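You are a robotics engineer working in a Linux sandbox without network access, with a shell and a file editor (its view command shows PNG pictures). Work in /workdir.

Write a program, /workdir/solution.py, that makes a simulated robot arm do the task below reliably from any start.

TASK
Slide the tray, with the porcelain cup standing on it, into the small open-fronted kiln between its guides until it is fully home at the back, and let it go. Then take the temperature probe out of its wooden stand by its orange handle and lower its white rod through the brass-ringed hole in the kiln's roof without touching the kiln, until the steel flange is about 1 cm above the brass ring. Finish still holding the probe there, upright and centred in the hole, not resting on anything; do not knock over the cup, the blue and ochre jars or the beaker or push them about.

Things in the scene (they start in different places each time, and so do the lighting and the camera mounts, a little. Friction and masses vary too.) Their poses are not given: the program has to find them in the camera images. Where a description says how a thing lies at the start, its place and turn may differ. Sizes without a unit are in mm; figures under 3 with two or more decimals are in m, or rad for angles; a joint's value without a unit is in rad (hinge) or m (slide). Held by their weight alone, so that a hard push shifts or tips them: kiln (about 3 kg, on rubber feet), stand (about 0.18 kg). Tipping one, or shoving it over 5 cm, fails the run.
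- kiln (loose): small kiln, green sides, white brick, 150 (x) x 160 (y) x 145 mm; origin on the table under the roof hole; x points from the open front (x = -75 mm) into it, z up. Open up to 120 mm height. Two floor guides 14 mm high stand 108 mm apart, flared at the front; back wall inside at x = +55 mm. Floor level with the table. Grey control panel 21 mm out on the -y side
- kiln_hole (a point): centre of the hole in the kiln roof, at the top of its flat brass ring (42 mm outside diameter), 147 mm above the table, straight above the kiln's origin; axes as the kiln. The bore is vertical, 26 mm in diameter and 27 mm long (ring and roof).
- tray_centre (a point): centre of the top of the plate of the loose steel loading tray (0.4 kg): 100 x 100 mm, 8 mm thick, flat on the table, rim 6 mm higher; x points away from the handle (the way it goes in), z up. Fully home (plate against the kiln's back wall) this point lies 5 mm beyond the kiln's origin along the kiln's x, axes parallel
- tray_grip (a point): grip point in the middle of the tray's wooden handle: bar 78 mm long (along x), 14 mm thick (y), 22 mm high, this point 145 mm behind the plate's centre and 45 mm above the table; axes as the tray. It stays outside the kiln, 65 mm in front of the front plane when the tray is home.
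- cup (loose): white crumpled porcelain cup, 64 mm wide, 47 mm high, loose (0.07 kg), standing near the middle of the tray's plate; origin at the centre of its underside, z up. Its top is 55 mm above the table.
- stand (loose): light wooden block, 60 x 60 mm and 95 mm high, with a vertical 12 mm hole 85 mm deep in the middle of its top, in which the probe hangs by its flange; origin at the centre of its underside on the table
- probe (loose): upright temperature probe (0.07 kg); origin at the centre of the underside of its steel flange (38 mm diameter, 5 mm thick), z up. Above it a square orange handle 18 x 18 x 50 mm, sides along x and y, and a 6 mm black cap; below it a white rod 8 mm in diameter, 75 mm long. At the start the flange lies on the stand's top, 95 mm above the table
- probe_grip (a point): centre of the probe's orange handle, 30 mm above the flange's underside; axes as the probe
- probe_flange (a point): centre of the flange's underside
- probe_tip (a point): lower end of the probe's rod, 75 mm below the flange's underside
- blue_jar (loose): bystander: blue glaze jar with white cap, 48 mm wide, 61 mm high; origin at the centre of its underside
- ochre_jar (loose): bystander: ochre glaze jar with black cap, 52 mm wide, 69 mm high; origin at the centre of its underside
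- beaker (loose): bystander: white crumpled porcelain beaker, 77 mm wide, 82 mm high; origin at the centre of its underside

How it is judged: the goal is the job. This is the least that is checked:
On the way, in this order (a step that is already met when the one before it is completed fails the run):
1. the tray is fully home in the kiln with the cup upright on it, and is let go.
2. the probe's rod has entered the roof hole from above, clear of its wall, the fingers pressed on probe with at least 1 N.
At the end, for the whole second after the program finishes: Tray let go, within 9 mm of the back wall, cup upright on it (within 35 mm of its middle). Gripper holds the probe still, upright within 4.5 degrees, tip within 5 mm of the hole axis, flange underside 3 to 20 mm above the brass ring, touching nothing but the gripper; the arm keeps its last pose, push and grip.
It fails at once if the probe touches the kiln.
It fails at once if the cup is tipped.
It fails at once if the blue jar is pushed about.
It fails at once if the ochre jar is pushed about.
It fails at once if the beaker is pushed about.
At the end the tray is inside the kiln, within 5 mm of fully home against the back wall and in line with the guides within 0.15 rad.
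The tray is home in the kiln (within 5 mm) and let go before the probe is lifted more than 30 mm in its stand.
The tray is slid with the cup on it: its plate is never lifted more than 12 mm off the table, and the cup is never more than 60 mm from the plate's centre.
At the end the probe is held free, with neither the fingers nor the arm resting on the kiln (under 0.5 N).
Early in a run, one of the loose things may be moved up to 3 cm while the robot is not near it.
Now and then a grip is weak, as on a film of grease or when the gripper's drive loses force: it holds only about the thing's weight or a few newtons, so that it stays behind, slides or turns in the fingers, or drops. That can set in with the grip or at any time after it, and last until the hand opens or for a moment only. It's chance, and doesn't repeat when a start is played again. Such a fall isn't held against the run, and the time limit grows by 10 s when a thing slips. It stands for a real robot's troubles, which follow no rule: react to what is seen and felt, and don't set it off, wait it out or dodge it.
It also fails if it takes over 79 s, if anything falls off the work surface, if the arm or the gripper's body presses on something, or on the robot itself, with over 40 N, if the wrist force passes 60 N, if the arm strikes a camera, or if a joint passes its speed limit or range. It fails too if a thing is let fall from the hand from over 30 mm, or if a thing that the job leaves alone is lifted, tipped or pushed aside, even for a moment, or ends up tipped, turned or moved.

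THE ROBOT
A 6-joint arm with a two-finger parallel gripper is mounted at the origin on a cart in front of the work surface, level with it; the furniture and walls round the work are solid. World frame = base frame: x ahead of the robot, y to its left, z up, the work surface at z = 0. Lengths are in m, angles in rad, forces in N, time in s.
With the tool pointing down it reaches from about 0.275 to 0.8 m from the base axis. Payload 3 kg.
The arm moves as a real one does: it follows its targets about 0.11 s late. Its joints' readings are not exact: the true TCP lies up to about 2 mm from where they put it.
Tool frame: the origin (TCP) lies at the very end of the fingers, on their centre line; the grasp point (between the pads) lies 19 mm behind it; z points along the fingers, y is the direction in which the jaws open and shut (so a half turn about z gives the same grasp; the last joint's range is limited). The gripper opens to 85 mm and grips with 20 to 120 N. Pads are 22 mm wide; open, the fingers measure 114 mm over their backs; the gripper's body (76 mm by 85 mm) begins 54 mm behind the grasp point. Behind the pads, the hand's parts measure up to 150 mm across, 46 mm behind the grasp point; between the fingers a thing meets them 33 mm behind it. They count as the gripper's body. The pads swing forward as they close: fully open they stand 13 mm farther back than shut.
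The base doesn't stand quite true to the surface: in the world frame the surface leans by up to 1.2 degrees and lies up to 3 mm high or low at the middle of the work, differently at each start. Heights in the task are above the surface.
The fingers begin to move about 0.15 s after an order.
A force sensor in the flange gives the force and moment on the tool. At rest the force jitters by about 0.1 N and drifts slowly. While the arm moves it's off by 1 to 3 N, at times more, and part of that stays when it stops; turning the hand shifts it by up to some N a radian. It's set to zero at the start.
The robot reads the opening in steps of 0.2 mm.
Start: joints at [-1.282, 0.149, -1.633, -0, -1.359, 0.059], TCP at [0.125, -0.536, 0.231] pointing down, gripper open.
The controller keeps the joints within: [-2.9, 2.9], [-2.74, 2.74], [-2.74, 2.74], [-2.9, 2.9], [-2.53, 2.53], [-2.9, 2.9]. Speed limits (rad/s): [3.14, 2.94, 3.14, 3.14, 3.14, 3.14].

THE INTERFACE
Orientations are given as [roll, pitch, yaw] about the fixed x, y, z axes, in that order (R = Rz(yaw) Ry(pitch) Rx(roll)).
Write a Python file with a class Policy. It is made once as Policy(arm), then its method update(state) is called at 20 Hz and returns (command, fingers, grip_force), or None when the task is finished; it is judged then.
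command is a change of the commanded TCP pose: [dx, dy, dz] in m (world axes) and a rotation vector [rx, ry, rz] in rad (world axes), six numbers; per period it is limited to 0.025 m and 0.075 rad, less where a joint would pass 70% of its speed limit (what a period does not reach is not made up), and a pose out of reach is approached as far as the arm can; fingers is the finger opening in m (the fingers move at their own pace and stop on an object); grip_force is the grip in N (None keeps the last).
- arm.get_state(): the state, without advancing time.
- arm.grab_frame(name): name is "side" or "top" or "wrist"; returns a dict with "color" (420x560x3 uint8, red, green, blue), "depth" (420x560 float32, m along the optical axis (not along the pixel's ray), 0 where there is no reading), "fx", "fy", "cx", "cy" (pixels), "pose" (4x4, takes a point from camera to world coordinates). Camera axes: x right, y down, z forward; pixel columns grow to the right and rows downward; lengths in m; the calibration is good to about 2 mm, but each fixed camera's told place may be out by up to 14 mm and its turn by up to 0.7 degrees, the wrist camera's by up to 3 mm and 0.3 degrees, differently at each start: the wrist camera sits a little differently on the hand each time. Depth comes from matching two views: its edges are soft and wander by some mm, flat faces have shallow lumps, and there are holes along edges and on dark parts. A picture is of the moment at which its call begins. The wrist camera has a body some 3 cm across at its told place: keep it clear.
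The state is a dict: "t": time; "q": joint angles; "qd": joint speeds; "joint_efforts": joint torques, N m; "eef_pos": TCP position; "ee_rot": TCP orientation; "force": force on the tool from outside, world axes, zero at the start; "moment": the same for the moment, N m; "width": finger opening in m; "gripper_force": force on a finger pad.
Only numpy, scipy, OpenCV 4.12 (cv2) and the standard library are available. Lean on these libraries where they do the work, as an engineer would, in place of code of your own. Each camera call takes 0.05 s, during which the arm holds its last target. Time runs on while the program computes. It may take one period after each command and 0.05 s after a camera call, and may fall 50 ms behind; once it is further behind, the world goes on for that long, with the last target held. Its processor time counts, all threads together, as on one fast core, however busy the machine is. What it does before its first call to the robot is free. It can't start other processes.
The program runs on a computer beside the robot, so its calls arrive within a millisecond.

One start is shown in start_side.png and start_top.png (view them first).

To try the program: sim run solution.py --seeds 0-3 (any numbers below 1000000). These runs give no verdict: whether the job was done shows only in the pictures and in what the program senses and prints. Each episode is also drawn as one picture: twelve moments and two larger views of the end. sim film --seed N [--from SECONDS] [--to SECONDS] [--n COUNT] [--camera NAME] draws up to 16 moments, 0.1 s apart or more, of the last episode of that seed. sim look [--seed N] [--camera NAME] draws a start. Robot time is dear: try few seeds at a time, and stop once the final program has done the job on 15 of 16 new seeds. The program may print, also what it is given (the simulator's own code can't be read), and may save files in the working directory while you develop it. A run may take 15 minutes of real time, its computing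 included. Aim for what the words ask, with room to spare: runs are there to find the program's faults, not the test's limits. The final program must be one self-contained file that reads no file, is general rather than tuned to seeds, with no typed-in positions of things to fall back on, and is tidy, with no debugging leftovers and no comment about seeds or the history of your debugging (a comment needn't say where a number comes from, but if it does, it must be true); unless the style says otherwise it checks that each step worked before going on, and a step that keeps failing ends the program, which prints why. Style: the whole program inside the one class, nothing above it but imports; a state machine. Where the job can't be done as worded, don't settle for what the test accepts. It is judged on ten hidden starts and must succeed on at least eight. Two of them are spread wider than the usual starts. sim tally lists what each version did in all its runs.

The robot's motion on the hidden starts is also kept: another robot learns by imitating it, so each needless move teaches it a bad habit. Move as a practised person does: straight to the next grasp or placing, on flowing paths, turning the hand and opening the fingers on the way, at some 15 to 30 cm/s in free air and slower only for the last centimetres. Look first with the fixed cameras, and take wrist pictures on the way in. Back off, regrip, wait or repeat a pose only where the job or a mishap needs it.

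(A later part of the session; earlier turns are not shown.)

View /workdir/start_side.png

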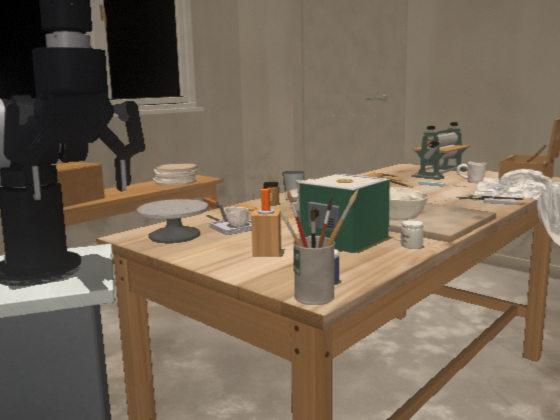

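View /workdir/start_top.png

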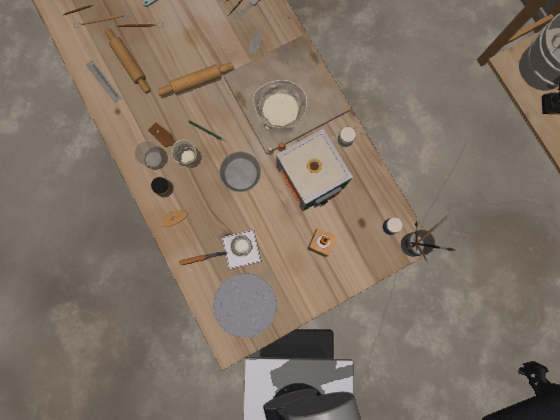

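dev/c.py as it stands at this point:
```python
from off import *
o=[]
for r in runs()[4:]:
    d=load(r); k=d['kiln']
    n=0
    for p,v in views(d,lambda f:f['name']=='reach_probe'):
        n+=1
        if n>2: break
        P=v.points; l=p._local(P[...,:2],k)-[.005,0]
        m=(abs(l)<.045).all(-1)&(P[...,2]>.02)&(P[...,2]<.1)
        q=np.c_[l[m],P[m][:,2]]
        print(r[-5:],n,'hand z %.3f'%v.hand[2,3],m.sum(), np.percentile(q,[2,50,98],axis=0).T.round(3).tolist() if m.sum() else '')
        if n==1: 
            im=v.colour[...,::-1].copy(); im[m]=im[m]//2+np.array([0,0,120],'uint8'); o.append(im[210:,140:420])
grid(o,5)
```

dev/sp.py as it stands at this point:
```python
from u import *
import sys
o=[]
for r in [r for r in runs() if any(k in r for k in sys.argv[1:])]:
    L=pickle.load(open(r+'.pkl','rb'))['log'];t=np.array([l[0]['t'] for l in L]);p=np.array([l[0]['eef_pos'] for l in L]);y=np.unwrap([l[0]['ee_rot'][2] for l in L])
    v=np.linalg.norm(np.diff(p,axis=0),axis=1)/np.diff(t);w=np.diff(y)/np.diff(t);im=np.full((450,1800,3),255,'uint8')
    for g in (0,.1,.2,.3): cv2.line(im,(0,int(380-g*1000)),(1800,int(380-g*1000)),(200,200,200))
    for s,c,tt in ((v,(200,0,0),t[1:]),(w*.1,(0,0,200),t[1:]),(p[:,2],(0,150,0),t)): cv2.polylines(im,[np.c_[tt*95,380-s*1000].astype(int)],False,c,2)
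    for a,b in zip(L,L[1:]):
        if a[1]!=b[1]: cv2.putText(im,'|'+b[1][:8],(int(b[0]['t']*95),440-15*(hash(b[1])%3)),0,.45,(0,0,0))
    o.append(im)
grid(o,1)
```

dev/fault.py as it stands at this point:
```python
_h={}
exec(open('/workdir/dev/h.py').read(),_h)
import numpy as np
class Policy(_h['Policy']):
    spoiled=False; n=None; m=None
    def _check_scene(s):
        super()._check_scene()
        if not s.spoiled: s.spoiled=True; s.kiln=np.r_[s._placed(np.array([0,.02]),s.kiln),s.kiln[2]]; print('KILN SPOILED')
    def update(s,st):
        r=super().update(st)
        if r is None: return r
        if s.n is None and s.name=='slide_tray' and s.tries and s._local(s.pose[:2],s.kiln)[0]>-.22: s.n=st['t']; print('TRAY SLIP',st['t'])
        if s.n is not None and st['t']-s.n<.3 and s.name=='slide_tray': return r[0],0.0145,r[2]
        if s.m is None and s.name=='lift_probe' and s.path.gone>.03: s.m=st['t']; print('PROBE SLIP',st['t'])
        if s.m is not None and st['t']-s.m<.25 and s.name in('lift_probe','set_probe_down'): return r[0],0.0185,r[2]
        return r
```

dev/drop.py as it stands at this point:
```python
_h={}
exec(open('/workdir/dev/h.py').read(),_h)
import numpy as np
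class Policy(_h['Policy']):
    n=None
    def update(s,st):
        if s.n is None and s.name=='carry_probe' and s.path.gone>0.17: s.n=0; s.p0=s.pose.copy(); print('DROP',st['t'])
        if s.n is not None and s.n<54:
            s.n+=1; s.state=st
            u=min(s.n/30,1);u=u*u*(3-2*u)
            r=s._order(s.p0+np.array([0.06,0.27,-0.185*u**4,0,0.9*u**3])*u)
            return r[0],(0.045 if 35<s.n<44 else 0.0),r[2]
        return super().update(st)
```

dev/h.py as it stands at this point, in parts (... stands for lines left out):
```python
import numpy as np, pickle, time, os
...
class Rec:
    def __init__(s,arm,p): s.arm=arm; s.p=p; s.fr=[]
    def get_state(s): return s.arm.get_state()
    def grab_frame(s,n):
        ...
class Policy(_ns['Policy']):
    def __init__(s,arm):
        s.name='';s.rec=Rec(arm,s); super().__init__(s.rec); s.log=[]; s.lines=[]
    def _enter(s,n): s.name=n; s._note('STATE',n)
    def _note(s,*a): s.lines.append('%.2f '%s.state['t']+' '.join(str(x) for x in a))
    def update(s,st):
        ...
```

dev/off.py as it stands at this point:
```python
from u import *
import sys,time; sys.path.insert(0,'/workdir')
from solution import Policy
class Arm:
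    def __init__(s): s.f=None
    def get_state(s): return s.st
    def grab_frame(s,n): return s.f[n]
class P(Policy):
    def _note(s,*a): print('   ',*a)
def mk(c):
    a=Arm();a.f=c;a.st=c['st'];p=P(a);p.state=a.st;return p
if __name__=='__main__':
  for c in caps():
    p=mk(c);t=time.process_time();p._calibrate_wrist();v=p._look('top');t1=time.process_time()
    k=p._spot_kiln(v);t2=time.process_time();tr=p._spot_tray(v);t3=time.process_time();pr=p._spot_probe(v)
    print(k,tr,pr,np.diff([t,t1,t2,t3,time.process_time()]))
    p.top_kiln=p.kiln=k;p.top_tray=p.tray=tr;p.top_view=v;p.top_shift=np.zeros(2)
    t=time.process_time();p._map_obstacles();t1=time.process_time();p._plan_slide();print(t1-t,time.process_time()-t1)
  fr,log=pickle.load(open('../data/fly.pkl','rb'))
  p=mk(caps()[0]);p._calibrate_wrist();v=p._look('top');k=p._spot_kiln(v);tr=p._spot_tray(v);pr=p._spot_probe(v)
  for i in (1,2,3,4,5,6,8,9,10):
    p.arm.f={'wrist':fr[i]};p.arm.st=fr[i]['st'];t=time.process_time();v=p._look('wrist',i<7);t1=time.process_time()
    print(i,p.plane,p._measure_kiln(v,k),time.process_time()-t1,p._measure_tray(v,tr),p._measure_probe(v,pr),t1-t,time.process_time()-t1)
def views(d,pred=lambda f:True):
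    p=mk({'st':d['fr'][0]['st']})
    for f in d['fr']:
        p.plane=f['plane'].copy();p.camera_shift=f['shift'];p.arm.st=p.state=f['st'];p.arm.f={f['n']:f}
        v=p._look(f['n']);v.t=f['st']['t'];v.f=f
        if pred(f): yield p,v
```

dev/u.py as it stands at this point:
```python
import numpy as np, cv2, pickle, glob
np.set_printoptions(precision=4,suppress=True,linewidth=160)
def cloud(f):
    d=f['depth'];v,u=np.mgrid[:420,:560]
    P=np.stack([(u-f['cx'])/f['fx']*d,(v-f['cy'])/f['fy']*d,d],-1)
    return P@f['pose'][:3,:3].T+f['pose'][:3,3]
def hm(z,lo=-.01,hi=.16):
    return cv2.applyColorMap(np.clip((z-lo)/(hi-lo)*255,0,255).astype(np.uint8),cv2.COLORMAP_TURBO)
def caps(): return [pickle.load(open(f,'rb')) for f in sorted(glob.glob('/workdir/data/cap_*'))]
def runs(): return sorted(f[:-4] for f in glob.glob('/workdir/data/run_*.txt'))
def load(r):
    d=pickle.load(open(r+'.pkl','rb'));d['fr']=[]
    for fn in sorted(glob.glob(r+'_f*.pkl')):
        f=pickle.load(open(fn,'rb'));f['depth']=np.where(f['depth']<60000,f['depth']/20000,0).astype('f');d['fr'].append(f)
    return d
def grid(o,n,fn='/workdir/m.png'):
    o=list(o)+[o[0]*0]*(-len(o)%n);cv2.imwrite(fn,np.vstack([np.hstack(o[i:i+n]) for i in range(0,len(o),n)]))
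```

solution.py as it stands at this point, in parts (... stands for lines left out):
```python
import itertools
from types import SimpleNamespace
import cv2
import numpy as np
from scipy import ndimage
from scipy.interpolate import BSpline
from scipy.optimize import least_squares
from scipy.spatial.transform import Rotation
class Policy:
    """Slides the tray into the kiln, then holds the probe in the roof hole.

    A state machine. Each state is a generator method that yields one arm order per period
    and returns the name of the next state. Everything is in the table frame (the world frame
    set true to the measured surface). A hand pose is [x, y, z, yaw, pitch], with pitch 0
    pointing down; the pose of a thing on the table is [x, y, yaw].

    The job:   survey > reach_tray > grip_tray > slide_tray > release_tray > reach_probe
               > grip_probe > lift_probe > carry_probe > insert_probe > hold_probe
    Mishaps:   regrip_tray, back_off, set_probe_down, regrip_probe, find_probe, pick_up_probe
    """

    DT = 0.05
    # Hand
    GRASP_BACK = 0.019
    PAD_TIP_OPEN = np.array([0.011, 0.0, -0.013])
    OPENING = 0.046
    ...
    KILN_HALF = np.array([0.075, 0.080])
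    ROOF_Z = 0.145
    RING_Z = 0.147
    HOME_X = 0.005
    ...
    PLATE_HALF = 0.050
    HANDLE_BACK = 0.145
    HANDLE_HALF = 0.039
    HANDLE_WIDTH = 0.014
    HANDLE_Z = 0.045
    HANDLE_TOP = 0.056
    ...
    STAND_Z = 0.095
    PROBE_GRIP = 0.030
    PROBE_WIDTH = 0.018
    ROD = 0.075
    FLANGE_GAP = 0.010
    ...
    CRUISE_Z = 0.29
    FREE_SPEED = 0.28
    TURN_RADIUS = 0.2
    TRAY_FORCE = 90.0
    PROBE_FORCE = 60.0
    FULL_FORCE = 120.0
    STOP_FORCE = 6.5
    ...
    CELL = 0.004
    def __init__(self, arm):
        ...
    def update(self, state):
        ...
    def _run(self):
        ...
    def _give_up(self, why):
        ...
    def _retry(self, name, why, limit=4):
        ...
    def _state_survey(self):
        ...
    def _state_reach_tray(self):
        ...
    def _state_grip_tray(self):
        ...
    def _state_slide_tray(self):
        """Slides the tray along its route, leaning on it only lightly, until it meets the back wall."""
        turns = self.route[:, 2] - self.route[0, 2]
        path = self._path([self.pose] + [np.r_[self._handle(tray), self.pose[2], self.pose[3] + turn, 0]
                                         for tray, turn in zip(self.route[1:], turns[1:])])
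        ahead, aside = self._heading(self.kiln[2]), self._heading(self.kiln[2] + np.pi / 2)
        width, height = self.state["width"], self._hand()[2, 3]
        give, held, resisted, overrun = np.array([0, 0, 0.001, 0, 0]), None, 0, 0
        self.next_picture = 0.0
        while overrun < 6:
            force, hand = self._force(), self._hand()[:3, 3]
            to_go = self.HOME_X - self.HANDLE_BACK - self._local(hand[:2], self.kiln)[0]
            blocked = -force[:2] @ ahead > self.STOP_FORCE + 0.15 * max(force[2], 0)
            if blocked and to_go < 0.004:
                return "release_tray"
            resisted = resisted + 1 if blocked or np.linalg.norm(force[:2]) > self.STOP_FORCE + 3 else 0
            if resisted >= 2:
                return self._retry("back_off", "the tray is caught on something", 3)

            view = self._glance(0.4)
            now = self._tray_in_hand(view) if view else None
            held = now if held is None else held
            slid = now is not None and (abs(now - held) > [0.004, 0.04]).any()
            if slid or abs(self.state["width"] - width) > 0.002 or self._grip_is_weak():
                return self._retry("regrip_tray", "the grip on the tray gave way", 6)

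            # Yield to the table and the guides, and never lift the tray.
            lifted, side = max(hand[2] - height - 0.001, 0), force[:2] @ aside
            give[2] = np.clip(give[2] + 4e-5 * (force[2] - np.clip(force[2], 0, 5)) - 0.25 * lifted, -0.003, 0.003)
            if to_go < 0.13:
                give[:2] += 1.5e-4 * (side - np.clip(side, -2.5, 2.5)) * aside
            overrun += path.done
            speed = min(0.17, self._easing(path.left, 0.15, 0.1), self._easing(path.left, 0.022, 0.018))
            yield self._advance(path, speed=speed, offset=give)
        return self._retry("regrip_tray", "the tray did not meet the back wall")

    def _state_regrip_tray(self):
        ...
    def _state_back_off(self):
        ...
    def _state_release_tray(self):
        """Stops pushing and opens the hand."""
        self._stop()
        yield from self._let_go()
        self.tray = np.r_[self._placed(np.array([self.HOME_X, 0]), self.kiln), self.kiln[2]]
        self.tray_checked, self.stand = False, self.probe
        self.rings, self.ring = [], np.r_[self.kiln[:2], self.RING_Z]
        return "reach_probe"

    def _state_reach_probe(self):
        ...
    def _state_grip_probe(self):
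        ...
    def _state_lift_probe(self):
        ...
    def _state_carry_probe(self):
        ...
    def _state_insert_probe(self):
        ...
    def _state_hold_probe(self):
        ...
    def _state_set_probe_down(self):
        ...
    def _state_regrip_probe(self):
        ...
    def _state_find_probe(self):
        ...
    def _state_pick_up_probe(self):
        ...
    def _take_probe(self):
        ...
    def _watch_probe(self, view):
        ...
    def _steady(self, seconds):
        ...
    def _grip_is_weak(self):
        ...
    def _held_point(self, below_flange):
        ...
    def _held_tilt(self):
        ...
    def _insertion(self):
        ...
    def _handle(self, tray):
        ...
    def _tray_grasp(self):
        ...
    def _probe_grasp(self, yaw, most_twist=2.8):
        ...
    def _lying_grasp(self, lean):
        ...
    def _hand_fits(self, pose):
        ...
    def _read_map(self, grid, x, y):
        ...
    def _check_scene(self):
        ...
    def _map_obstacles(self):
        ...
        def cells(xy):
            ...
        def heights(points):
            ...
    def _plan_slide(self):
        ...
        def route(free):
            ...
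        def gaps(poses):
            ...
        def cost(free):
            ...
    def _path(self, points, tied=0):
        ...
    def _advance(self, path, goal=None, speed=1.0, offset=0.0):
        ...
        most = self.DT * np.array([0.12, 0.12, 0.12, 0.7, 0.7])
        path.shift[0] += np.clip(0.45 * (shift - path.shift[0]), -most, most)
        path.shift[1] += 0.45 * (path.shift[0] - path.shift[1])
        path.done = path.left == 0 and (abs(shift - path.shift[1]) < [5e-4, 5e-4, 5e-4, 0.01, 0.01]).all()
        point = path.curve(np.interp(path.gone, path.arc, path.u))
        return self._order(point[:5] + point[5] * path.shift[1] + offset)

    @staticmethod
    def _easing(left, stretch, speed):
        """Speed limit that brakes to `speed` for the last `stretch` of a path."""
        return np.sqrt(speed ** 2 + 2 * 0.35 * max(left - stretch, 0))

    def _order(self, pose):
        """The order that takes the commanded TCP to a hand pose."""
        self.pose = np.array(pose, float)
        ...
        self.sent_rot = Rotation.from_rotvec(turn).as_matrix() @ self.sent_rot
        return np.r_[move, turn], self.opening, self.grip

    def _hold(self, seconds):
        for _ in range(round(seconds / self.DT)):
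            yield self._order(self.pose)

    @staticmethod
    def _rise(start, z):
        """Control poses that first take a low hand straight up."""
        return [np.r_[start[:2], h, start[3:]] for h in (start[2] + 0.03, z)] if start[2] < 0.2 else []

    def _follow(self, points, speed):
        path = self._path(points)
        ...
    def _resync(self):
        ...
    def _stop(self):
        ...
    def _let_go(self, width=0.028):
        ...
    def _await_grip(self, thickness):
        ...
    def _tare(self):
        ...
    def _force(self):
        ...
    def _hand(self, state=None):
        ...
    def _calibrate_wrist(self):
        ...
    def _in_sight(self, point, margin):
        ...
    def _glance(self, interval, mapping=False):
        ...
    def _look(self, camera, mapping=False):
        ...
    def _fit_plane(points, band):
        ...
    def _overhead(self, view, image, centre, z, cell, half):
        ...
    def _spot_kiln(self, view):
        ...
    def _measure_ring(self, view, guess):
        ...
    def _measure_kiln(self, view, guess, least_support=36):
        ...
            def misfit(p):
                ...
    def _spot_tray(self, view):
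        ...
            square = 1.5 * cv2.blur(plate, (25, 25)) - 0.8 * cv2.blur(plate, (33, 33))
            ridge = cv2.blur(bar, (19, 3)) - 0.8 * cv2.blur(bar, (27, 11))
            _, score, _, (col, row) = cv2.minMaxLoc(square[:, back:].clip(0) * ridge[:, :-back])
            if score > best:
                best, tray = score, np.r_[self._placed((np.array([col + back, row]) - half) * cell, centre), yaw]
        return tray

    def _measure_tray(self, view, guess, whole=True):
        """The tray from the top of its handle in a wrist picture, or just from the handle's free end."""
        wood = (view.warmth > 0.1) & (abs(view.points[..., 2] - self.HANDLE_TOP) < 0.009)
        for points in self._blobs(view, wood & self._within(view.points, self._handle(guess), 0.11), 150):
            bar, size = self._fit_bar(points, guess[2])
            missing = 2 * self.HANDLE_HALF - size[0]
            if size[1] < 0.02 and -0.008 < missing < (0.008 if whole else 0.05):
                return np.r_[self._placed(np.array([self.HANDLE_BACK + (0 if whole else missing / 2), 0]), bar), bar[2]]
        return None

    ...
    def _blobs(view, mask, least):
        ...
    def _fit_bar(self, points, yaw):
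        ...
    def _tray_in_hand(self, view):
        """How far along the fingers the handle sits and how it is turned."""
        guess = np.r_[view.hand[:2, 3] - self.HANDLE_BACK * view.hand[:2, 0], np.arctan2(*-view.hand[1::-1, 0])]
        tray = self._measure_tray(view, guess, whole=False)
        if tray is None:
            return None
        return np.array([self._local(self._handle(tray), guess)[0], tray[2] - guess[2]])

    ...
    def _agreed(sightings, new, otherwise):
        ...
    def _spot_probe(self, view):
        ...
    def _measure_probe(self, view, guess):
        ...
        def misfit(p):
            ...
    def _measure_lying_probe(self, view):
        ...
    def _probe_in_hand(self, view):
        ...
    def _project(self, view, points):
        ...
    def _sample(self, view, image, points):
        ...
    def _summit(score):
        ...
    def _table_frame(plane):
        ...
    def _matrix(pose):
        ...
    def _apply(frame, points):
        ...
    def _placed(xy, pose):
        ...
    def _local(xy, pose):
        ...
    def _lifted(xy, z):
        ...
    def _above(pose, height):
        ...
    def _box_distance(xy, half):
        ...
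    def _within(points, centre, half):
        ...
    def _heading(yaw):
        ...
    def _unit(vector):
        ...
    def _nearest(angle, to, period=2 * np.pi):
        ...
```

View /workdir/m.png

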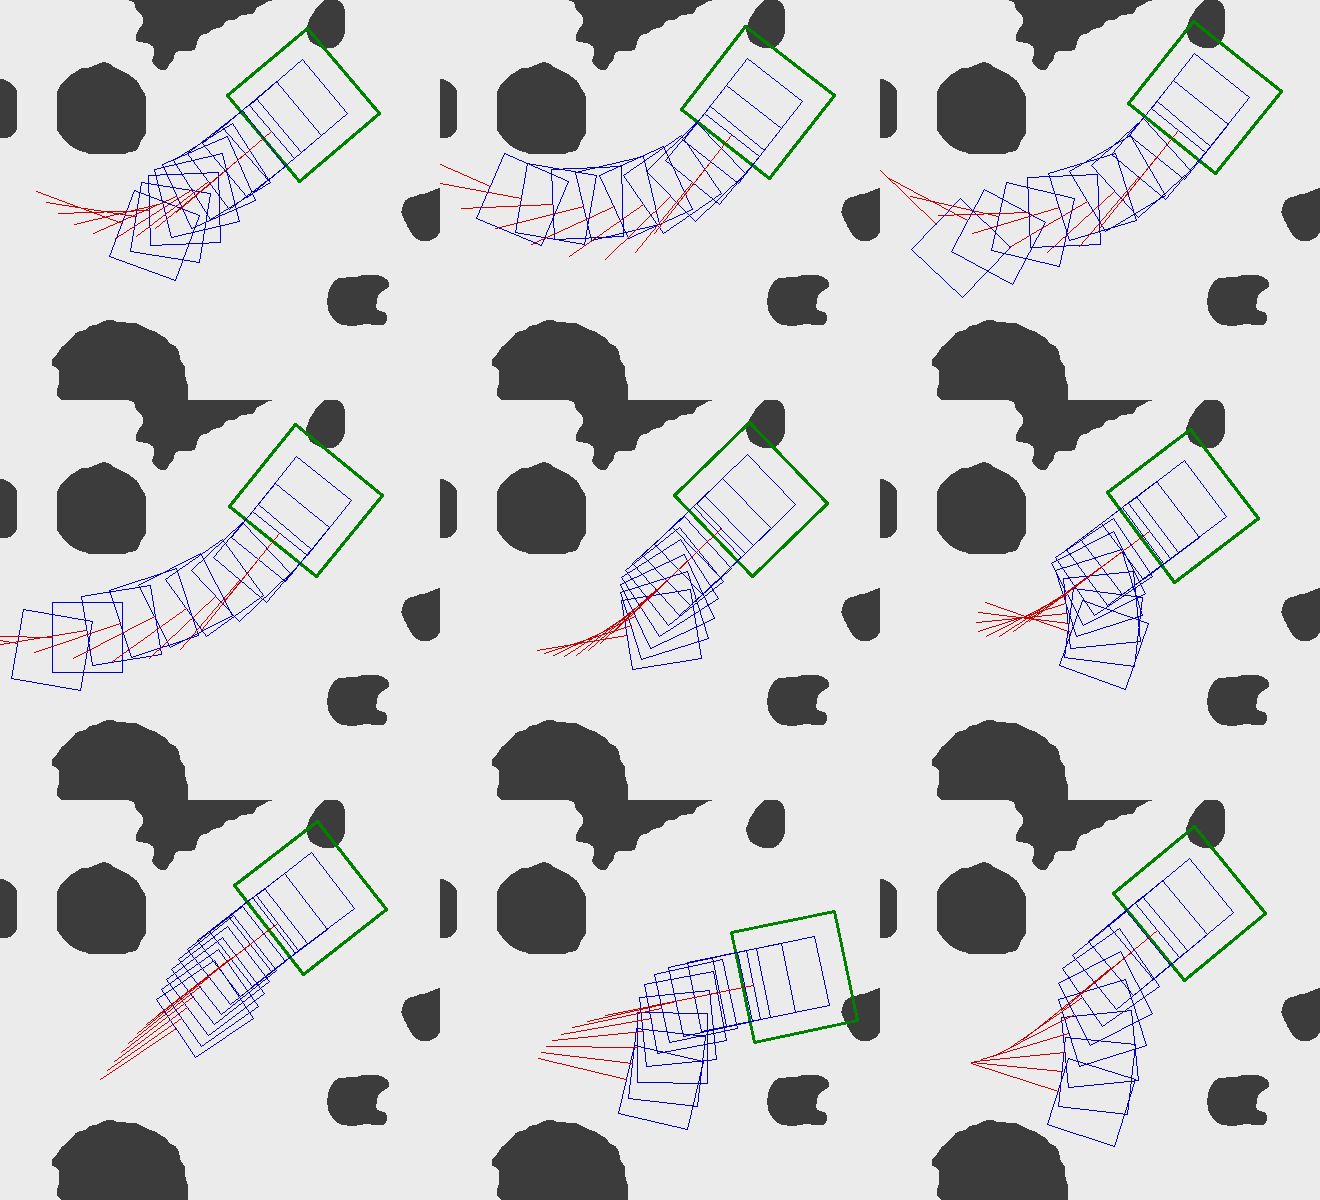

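```bash
cd /workdir && sim run solution.py --seeds 103-106
```

```text
seed 103: ran (20.0 s, 0.1 s of it while the program computed)
  peaks (forces smoothed over 0.04 s; joint_speed as a share of its limit): {'wrist_N': 18.36, 'joint_speed': 0.36}
  printed:
    9.2 s: the grip on the tray gave way; trying again.
    10.6 s: the grip on the tray gave way; trying again.
    Done at 18.6 s: flange 10.5 mm above the ring, tip 0.3 mm off the axis, tilt 0.1 deg.
seed 104: ran (17.31 s, 0.11 s of it while the program computed)
  peaks (forces smoothed over 0.04 s; joint_speed as a share of its limit): {'wrist_N': 19.18, 'joint_speed': 0.32}
  printed:
    Done at 16.0 s: flange 10.7 mm above the ring, tip 0.7 mm off the axis, tilt 0.1 deg.
seed 105: ran (17.96 s, 0.11 s of it while the program computed)
  peaks (forces smoothed over 0.04 s; joint_speed as a share of its limit): {'wrist_N': 21.44, 'joint_speed': 0.29}
  printed:
    Done at 16.6 s: flange 10.6 mm above the ring, tip 0.1 mm off the axis, tilt 0.1 deg.
seed 106: ran (17.62 s, 0.12 s of it while the program computed)
  peaks (forces smoothed over 0.04 s; joint_speed as a share of its limit): {'wrist_N': 19.8, 'joint_speed': 0.3}
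  printed:
    Done at 16.3 s: flange 10.4 mm above the ring, tip 0.2 mm off the axis, tilt 0.1 deg.
seed 103 drawn, picture: /workdir/pics/film_38_103.png
seed 104 drawn, picture: /workdir/pics/film_38_104.png
seed 105 drawn, picture: /workdir/pics/film_38_105.png
seed 106 drawn, picture: /workdir/pics/film_38_106.png
4 run
```

```bash
cd /workdir && sim film --seed 103 --from 8.4 --to 13.2 --n 16 --camera wrist; python3 - <<'E'
import cv2,numpy as np
o=[cv2.resize(cv2.imread(f'/workdir/pics/film_38_{s}.png')[675:],None,fx=.75,fy=.75,interpolation=cv2.INTER_AREA) for s in range(103,107)]
cv2.imwrite('/workdir/m.png',np.vstack([np.hstack(o[:2]),np.hstack(o[2:])]))
E
ls -t pics | head -2
```

View /workdir/m.png

```text
picture: /workdir/pics/part_1_103.png
part_1_103.png
film_38_106.png
```

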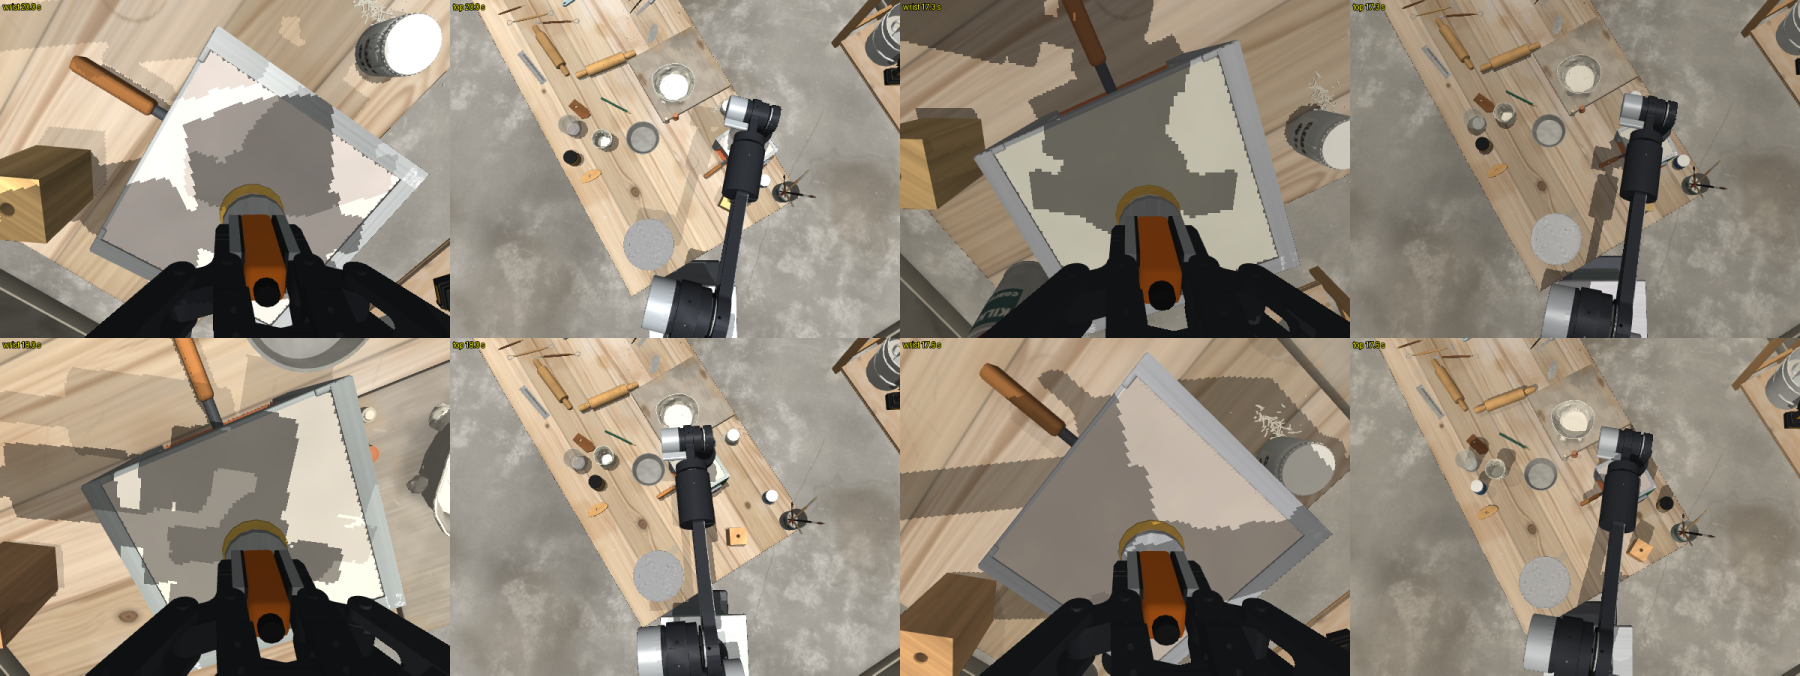

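View /workdir/pics/part_1_103.png

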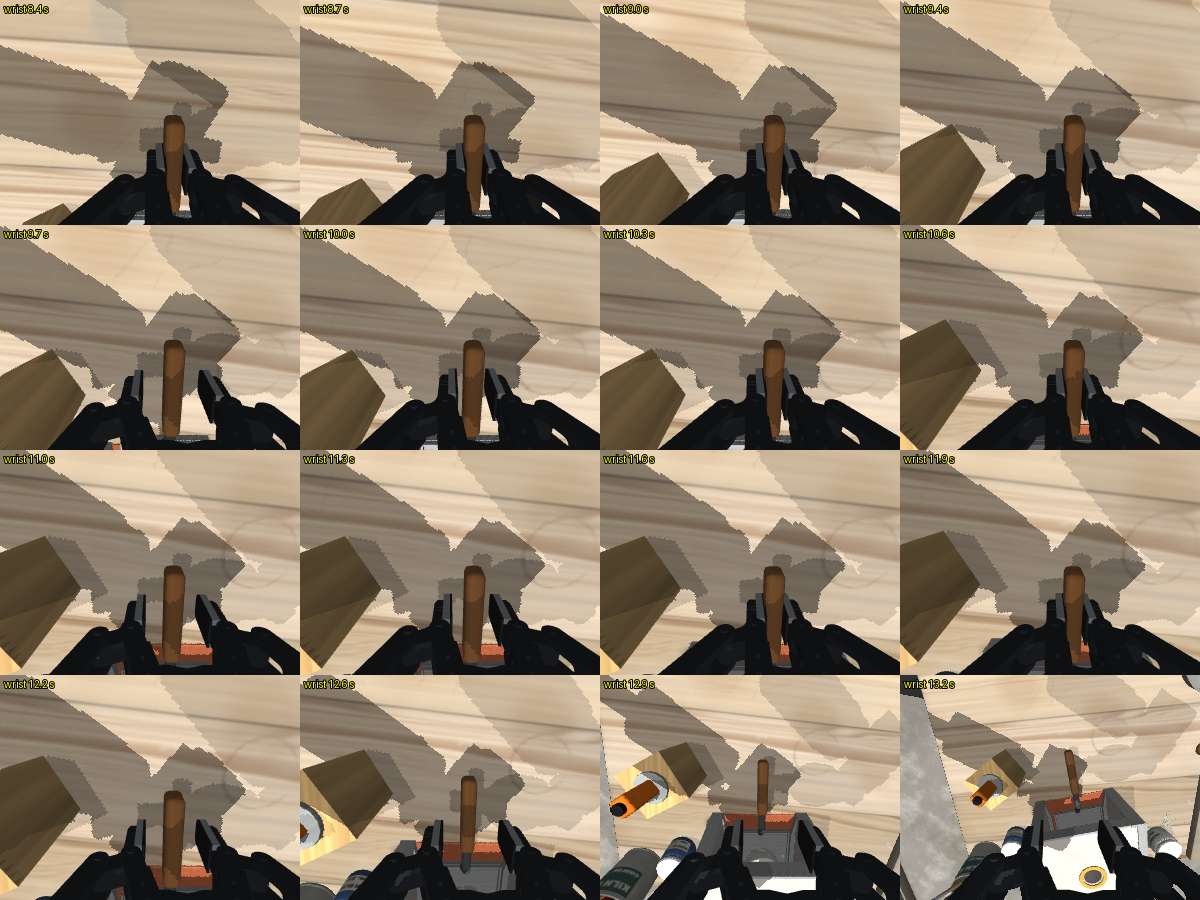

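```bash
cd /workdir && python3 - <<'E'
s=open('dev/h.py').read()
s=s.replace("""    def _enter(s,n): s.name=n; s._note('STATE',n)
""","""    def __getattribute__(s,n):
        if n.startswith('_state_'): s.name=n[7:]; s._note('STATE',n[7:])
        return object.__getattribute__(s,n)
    def _tray_in_hand(s,v):
        r=super()._tray_in_hand(v); s._note('! inhand',r,s.state['width'],round(s.state['gripper_force'])); return r
    def _retry(s,*a):
        s._note('! retry',a,s.state['width'],round(s.state['gripper_force'])); return super()._retry(*a)
""")
open('dev/h.py','w').write(s)
E
sim run dev/h.py --seeds 103
```

```text
seed 103: ran (21.05 s, 0.1 s of it while the program computed)
  peaks (forces smoothed over 0.04 s; joint_speed as a share of its limit): {'wrist_N': 18.36, 'joint_speed': 0.36}
  printed:
    9.2 s: the grip on the tray gave way; trying again.
    10.6 s: the grip on the tray gave way; trying again.
    11.8 s: the grip on the tray gave way; trying again.
    Done at 19.6 s: flange 10.6 mm above the ring, tip 1.3 mm off the axis, tilt 0.1 deg.
    data/run_18832264086 end 19.55 hold_probe
    6.40 ! inhand [-0.1446  0.0508] 0.012461999999999999 88
    6.80 ! inhand [-0.1444  0.0528] 0.012461999999999999 89
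    7.20 ! inhand [-0.1444  0.0518] 0.012461999999999999 89
    7.60 ! inhand [-0.1443  0.058 ] 0.012461999999999999 88
    8.00 ! inhand [-0.1444  0.0537] 0.012461999999999999 88
    8.40 ! inhand [-0.1445  0.0543] 0.012461999999999999 88
    8.80 ! inhand [-0.1446  0.0511] 0.012461999999999999 88
    9.20 ! inhand [-0.1109  0.4731] 0.012461999999999999 88
    9.20 ! retry ('regrip_tray', 'the grip on the tray gave way', 6) 0.012461999999999999 88
    10.20 ! inhand [-0.1237  0.4771] 0.012276 88
    10.60 ! inhand [-0.1458  0.4668] 0.012276 88
    10.60 ! retry ('regrip_tray', 'the grip on the tray gave way', 6) 0.012276 88
    11.55 ! inhand [-0.1436  0.0553] 0.012461999999999999 88
    11.75 ! retry ('regrip_tray', 'the grip on the tray gave way', 6) 0.013578 27
    12.65 ! inhand [-0.144   0.0533] 0.012461999999999999 88
    lift 1.4 Fz max 18
    min g {'lift_probe': 58, 'slide_tray': 38, 'insert_probe': 59, 'hold_probe': 59, 'carry_probe': 59}
seed 103 drawn, picture: /workdir/pics/film_39_103.png
1 run
```

```bash
cd /workdir && python3 - <<'E'
s=open('solution.py').read()
a=s.index("    def _measure_tray(");b=s.index("    @staticmethod\n    def _blobs")
s=s[:a]+'''    def _measure_tray(self, view, guess, gripped=False):
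        """The tray from the top of its handle in a wrist picture; if gripped, just from the handle's free end."""
        wood = (view.warmth > 0.1) & (abs(view.points[..., 2] - self.HANDLE_TOP) < 0.009)
        offsets = self._local(view.points[wood][:, :2], guess) + [self.HANDLE_BACK, 0]
        wood[wood] = (abs(offsets) < [0.11, 0.02 if gripped else 0.07]).all(1)
        for points in self._blobs(view, wood, 150):
            bar, size = self._fit_bar(points, guess[2])
            missing = 2 * self.HANDLE_HALF - size[0]
            if size[1] < 0.02 and -0.008 < missing < (0.05 if gripped else 0.008):
                return np.r_[self._placed(np.array([self.HANDLE_BACK + gripped * missing / 2, 0]), bar), bar[2]]
        return None

'''+s[b:]
s=s.replace("guess, whole=False)","guess, gripped=True)")
open('solution.py','w').write(s)
E
cd dev && cat > c.py <<'E'
from off import *
for r in runs()[3:]:
    d=load(r); k=d['kiln'];L=[];T=[];H=[]
    for p,v in views(d,lambda f:f['n']=='wrist'):
        if v.f['name']=='slide_tray': 
            x=p._tray_in_hand(v);L.append([np.nan]*2 if x is None else x)
        if v.f['name']=='reach_probe' and v.hand[2,3]<.07 and not H and k is not None:
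            t=p._measure_tray(v,np.r_[p._placed(np.array([.005,0]),k),k[2]]);H.append(None if t is None else np.r_[p._local(t[:2],k),p._nearest(t[2]-k[2],0)].round(4))
    L=np.array(L)
    if len(L): print(r[-5:],len(L),np.isnan(L[:,0]).sum(),np.nanmax(L,0)-np.nanmin(L,0),H)
E
python3 c.py
```

```text
68106 9 0 [0.0004 0.0084] [array([ 0.0074,  0.0007, -0.0016])]
37611 9 0 [0.0003 0.0084] [array([0.0069, 0.001 , 0.0077])]
50892 9 0 [0.0026 0.004 ] [array([ 0.0069,  0.0004, -0.0018])]
73095 11 0 [0.0014 0.3705] [array([0.0104, 0.0025, 0.006 ])]
48108 9 0 [0.0007 0.0092] [array([0.0087, 0.0012, 0.0023])]
58738 9 0 [0.0009 0.0056] [array([ 0.008 ,  0.    , -0.0017])]
25180 9 0 [0.0003 0.0046] [array([ 0.0111,  0.001 , -0.002 ])]
08894 8 0 [0.0002 0.0192] [array([ 0.0104, -0.001 , -0.0228])]
04142 9 0 [0.0006 0.011 ] [array([ 0.0096, -0.0038, -0.0434])]
04877 13 0 [0.0033 0.0147] [array([ 0.    ,  0.0012, -0.0122])]
94182 9 0 [0.0007 0.0177] [array([ 0.01  , -0.0013, -0.0242])]
02391 13 0 [0.0051 0.0173] [array([0.0059, 0.0008, 0.0016])]
97687 9 0 [0.0374 0.1804] [array([ 0.0082, -0.0002, -0.0025])]
71297 9 0 [0.0005 0.0242] [array([ 0.0096, -0.0093, -0.0766])]
64086 12 0 [0.001  0.0079] [array([0.0066, 0.0007, 0.0014])]
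```

```bash
cd /workdir/dev && cat > c2.py <<'E'
from off import *
o=[]
for r in runs()[3:]:
    if r[-5:] not in('73095','97687','02391','71297','04142'): continue
    d=load(r);print(r, [l for l in open(r+'.txt') if 'STATE' in l and ('regrip' in l or 'back' in l)])
    L=[]
    for p,v in views(d,lambda f:f['name']=='slide_tray'):
        x=p._tray_in_hand(v);print('  ',round(v.t,2),x,p.wood['wrist'] if 'wrist' in p.wood else None)
        im=v.colour[...,::-1].copy();m=(v.warmth > 0.1) & (abs(v.points[..., 2] - .056) < 0.009);im[m]=im[m]//2+np.array([120,0,0],'uint8');L.append((x,im[190:,230:400]))
    X=np.array([l[0] for l in L]);e=(abs(X-np.median(X,0))/[.004,.04]).max(1)
    o+=[L[e.argmin()][1],L[e.argmax()][1]]
grid([cv2.resize(i,None,fx=1.5,fy=1.5) for i in o],6)
E
python3 c2.py
```

View /workdir/m.png

```text
/workdir/data/run_16471473095 []
   6.32 [-0.1453  0.1173] None
   6.72 [-0.1464  0.0635] None
   7.12 [-0.1461  0.0674] None
   7.52 [-0.1461  0.0646] None
   7.92 [-0.1463  0.0674] None
   8.32 [-0.1462  0.0708] None
   8.72 [-0.1467 -0.2165] None
   9.12 [-0.1467  0.154 ] None
   9.52 [-0.1462  0.0769] None
   9.92 [-0.1461  0.0725] None
   10.32 [-0.1463  0.0687] None
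/workdir/data/run_17313404142 []
   5.76 [-0.1449  0.0537] None
   6.16 [-0.1448  0.0432] None
   6.56 [-0.1446  0.0433] None
   6.96 [-0.1446  0.0427] None
   7.36 [-0.1445  0.0467] None
   7.76 [-0.1447  0.0495] None
   8.16 [-0.1445  0.048 ] None
   8.56 [-0.1444  0.046 ] None
   8.96 [-0.1445  0.0438] None
/workdir/data/run_17785202391 ['8.14 STATE back_off\n', '14.59 STATE regrip_tray\n', '22.54 STATE regrip_probe\n']
   5.79 [-0.143   0.0483] [0.2231 0.0877]
   6.19 [-0.1427  0.0492] [0.2243 0.0877]
   6.59 [-0.1412  0.0429] [0.2231 0.0889]
   6.99 [-0.1392  0.0351] [0.2195 0.0884]
   7.39 [-0.1415  0.0467] [0.225  0.0891]
   7.79 [-0.1424  0.0484] [0.2293 0.0907]
   13.64 [-0.1436  0.0511] [0.2311 0.0912]
   14.04 [-0.1423  0.05  ] [0.2291 0.0899]
   14.44 [-0.1434  0.0497] [0.2279 0.0894]
   15.74 [-0.1441  0.0521] [0.228  0.0892]
   16.14 [-0.1443  0.0523] [0.2274 0.0892]
   16.54 [-0.1441  0.0524] [0.2191 0.0863]
   16.94 [-0.1439  0.0524] [0.2165 0.0846]
/workdir/data/run_17887097687 []
   6.22 [-0.1429  0.0473] [0.2598 0.1161]
   6.62 [-0.1055  0.2079] [0.2598 0.1161]
   7.02 [-0.1159  0.1816] [0.2877 0.1322]
   7.42 [-0.1143  0.1889] [0.2751 0.1239]
   7.82 [-0.1413  0.0333] [0.2751 0.1239]
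   8.22 [-0.1427  0.0415] [0.2751 0.1239]
   8.62 [-0.1418  0.0386] [0.2751 0.1239]
   9.02 [-0.1405  0.0274] [0.2751 0.1239]
   9.42 [-0.1182  0.0809] [0.2751 0.1239]
/workdir/data/run_18049271297 []
   5.77 [-0.1448  0.068 ] None
   6.17 [-0.1447  0.0438] None
   6.57 [-0.1446  0.0448] None
   6.97 [-0.1446  0.0494] None
   7.37 [-0.1446  0.049 ] None
   7.77 [-0.1445  0.0492] None
   8.17 [-0.1445  0.0478] None
   8.57 [-0.1443  0.0455] None
   8.97 [-0.1447  0.0505] None
```

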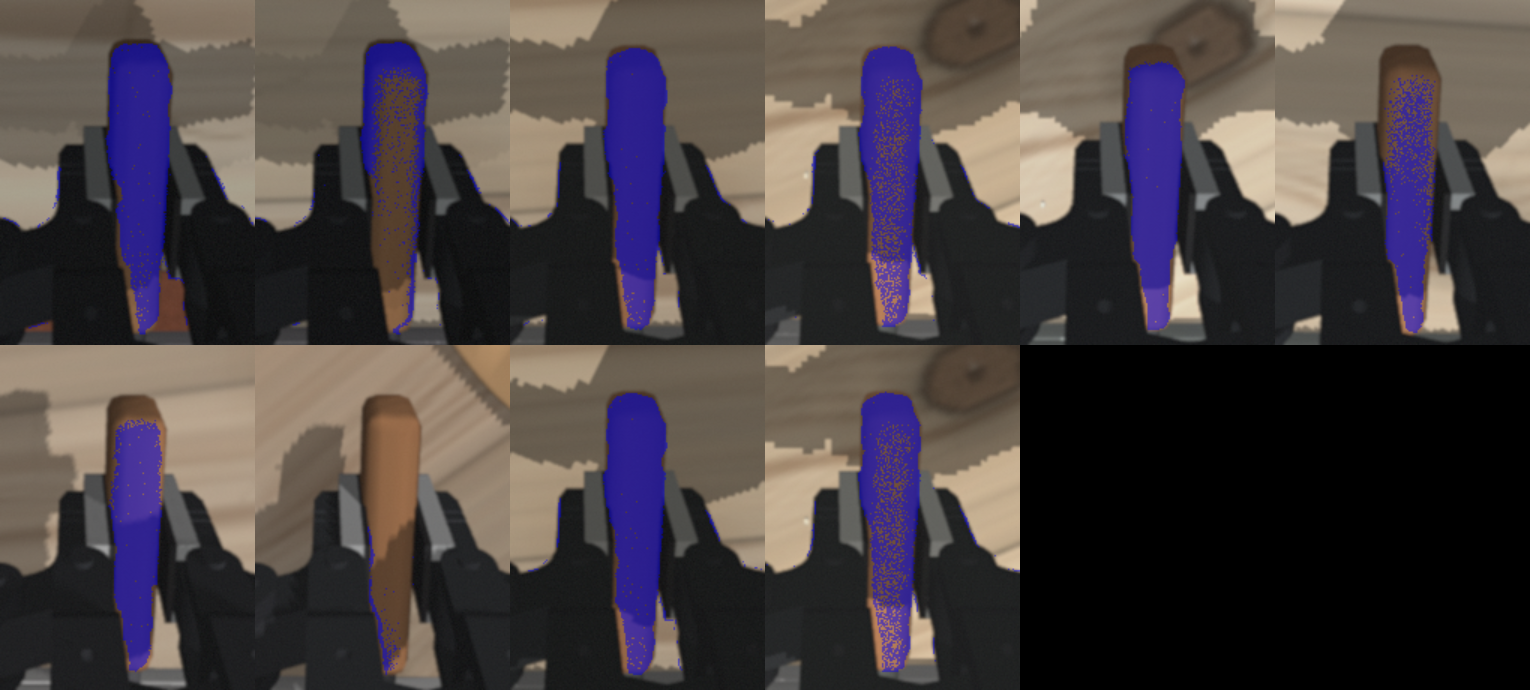

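```bash
cd /workdir/dev && python3 - <<'E'
s=open('off.py').read()
s=s.replace("p.plane=f['plane'].copy();","p.plane=f['plane']-(np.array([0,0,.5*f['plane'][0]]) if d.get('old') else 0);")
open('off.py','w').write(s)
s=open('u.py').read()
s=s.replace("d['fr']=[]","d['fr']=[];d['old']=int(r[-11:])<18100000000")
open('u.py','w').write(s)
E
python3 c.py
```

```bash
cd /workdir/dev && python3 sp.py 64086
```

View /workdir/m.png

```text
68106 9 0 [0.0004 0.0095] [array([ 0.0076,  0.0009, -0.0009])]
37611 9 0 [0.0005 0.0056] [array([0.0068, 0.0011, 0.0084])]
50892 9 0 [0.0004 0.0068] [array([ 0.0069,  0.0006, -0.0022])]
73095 11 0 [0.0013 0.0062] [array([0.0076, 0.0009, 0.0011])]
48108 9 0 [0.001 0.009] [array([0.0074, 0.001 , 0.0039])]
58738 9 0 [0.0021 0.0101] [array([ 0.0077, -0.0001, -0.001 ])]
25180 9 0 [0.0003 0.0053] [array([ 0.0103,  0.001 , -0.0006])]
08894 8 0 [0.0003 0.0049] [array([ 0.008 ,  0.0012, -0.0029])]
04142 9 0 [0.0007 0.0084] [array([ 0.0066,  0.0016, -0.0017])]
04877 13 0 [0.003  0.0152] [array([ 0.0016,  0.0016, -0.0112])]
94182 9 0 [0.0007 0.0099] [array([ 0.0076,  0.0012, -0.003 ])]
02391 13 0 [0.0016 0.0095] [array([0.0066, 0.0012, 0.0033])]
97687 9 0 [0.0032 0.0152] [array([ 0.0096, -0.    , -0.0028])]
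71297 9 0 [0.0006 0.0103] [array([ 0.0074,  0.0013, -0.0017])]
64086 12 0 [0.001  0.0079] [array([0.0066, 0.0007, 0.0014])]
```

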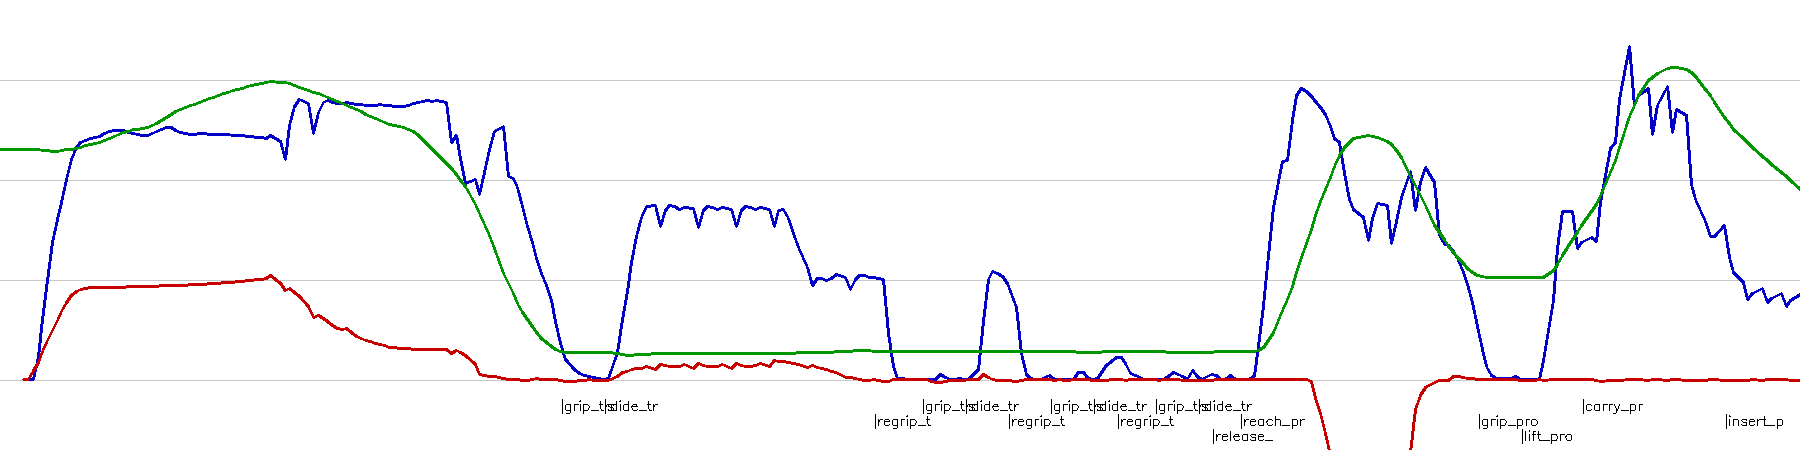

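```bash
cd /workdir && sed -i 's/(abs(now - held) > \[0.004, 0.04\])/(abs(now - held) > [0.006, 0.04])/' solution.py && cd dev && cat > c3.py <<'E'
from off import *
for r in runs()[3:]:
    d=pickle.load(open(r+'.pkl','rb'));L=d['log']
    g=[l for l in L if l[1]=='grip_probe']
    if not g: continue
    s=g[0][0]['eef_pos'][:2];k=d['kiln']
    q=np.array([Policy._local(s,np.r_[l[0]['eef_pos'][:2],l[0]['ee_rot'][2]]) for l in L if l[1] in('slide_tray','release_tray')])
    print(r[-5:],'stand in kiln',Policy._local(s,k),'nearest in hand',q[np.linalg.norm(q,axis=1).argmin()])
for c in caps():
    p=mk(c);p._calibrate_wrist();v=p._look('top');p.tray=p._spot_tray(v);k=p._spot_kiln(v);print(p._local(p._spot_probe(v)[:2],k))
E
python3 c3.py
```

```text
68106 stand in kiln [-0.0668 -0.2124] nearest in hand [-0.0706  0.2125]
37611 stand in kiln [-0.0785 -0.1857] nearest in hand [-0.0582  0.1853]
50892 stand in kiln [-0.0247 -0.2221] nearest in hand [-0.1131  0.2223]
73095 stand in kiln [-0.151  -0.2005] nearest in hand [0.0015 0.2009]
48108 stand in kiln [-0.1034 -0.2254] nearest in hand [-0.0304  0.2261]
58738 stand in kiln [-0.0275 -0.2585] nearest in hand [-0.1071  0.2587]
25180 stand in kiln [-0.1542 -0.2096] nearest in hand [0.0155 0.2101]
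08894 stand in kiln [-0.1172 -0.2049] nearest in hand [-0.0213  0.2058]
04142 stand in kiln [-0.1247 -0.2006] nearest in hand [-0.0143  0.2021]
94182 stand in kiln [-0.1201 -0.202 ] nearest in hand [-0.0159  0.2034]
02391 stand in kiln [ 0.0198 -0.2296] nearest in hand [-0.1578  0.2298]
97687 stand in kiln [ 0.0277 -0.2127] nearest in hand [-0.1656  0.213 ]
71297 stand in kiln [-0.1196 -0.2016] nearest in hand [-0.0169  0.2031]
64086 stand in kiln [-0.1547 -0.1259] nearest in hand [0.0109 0.1249]
[ 0.0139 -0.2301]
[-0.1116 -0.1858]
[-0.0914 -0.1753]
[-0.0891 -0.2142]
[-0.0741 -0.1921]
[-0.114  -0.1998]
[-0.1402 -0.1846]
[-0.0281 -0.2415]
[-0.0262 -0.2348]
[-0.1538 -0.1881]
[ 0.0016 -0.2074]
[-0.1015 -0.2041]
```

```bash
cd /workdir && sim run dev/fault.py --seeds 12 | grep -v inhand; sim run dev/drop.py --seeds 10 | grep -v inhand
```

```text
seed 12: ran (27.8 s, 0.1 s of it while the program computed)
  peaks (forces smoothed over 0.04 s; joint_speed as a share of its limit): {'wrist_N': 21.67, 'joint_speed': 0.33}
  printed:
    KILN SPOILED
    7.8 s: the tray is caught on something; trying again.
    TRAY SLIP 13.95
    14.2 s: the grip on the tray gave way; trying again.
    PROBE SLIP 20.4
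    20.6 s: the grip on the probe gave way; trying again.
    Done at 26.3 s: flange 10.7 mm above the ring, tip 0.3 mm off the axis, tilt 0.1 deg.
    data/run_19036634499 end 26.3 hold_probe
    7.85 ! retry ('back_off', 'the tray is caught on something', 3) 0.012461999999999999 89
    14.15 ! retry ('regrip_tray', 'the grip on the tray gave way', 6) 0.014508 0
    20.60 ! retry ('set_probe_down', 'the grip on the probe gave way', 6) 0.018414 0
    lift 2.2 Fz max 13
    min g {'slide_tray': 88, 'lift_probe': 58, 'insert_probe': 59, 'carry_probe': 59, 'hold_probe': 59}
seed 12 drawn, picture: /workdir/pics/film_40_12.png
1 run
seed 10: ran (19.81 s, 0.16 s of it while the program computed)
  peaks (forces smoothed over 0.04 s; joint_speed as a share of its limit): {'wrist_N': 20.41, 'joint_speed': 0.69}
  printed:
    DROP 13.1583
    15.9 s: the probe fell out of the fingers; trying again.
    Giving up: the probe lies where the hand cannot get at it.
    data/run_19110362360 end 18.3083 pick_up_probe
    15.86 ! retry ('find_probe', 'the probe fell out of the fingers') 0.0 0
    lift 0.0 Fz max 14
    min g {'slide_tray': 88, 'carry_probe': 59, 'lift_probe': 58}
seed 10 drawn, picture: /workdir/pics/film_41_10.png
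1 run
```

View /workdir/pics/film_41_10.png

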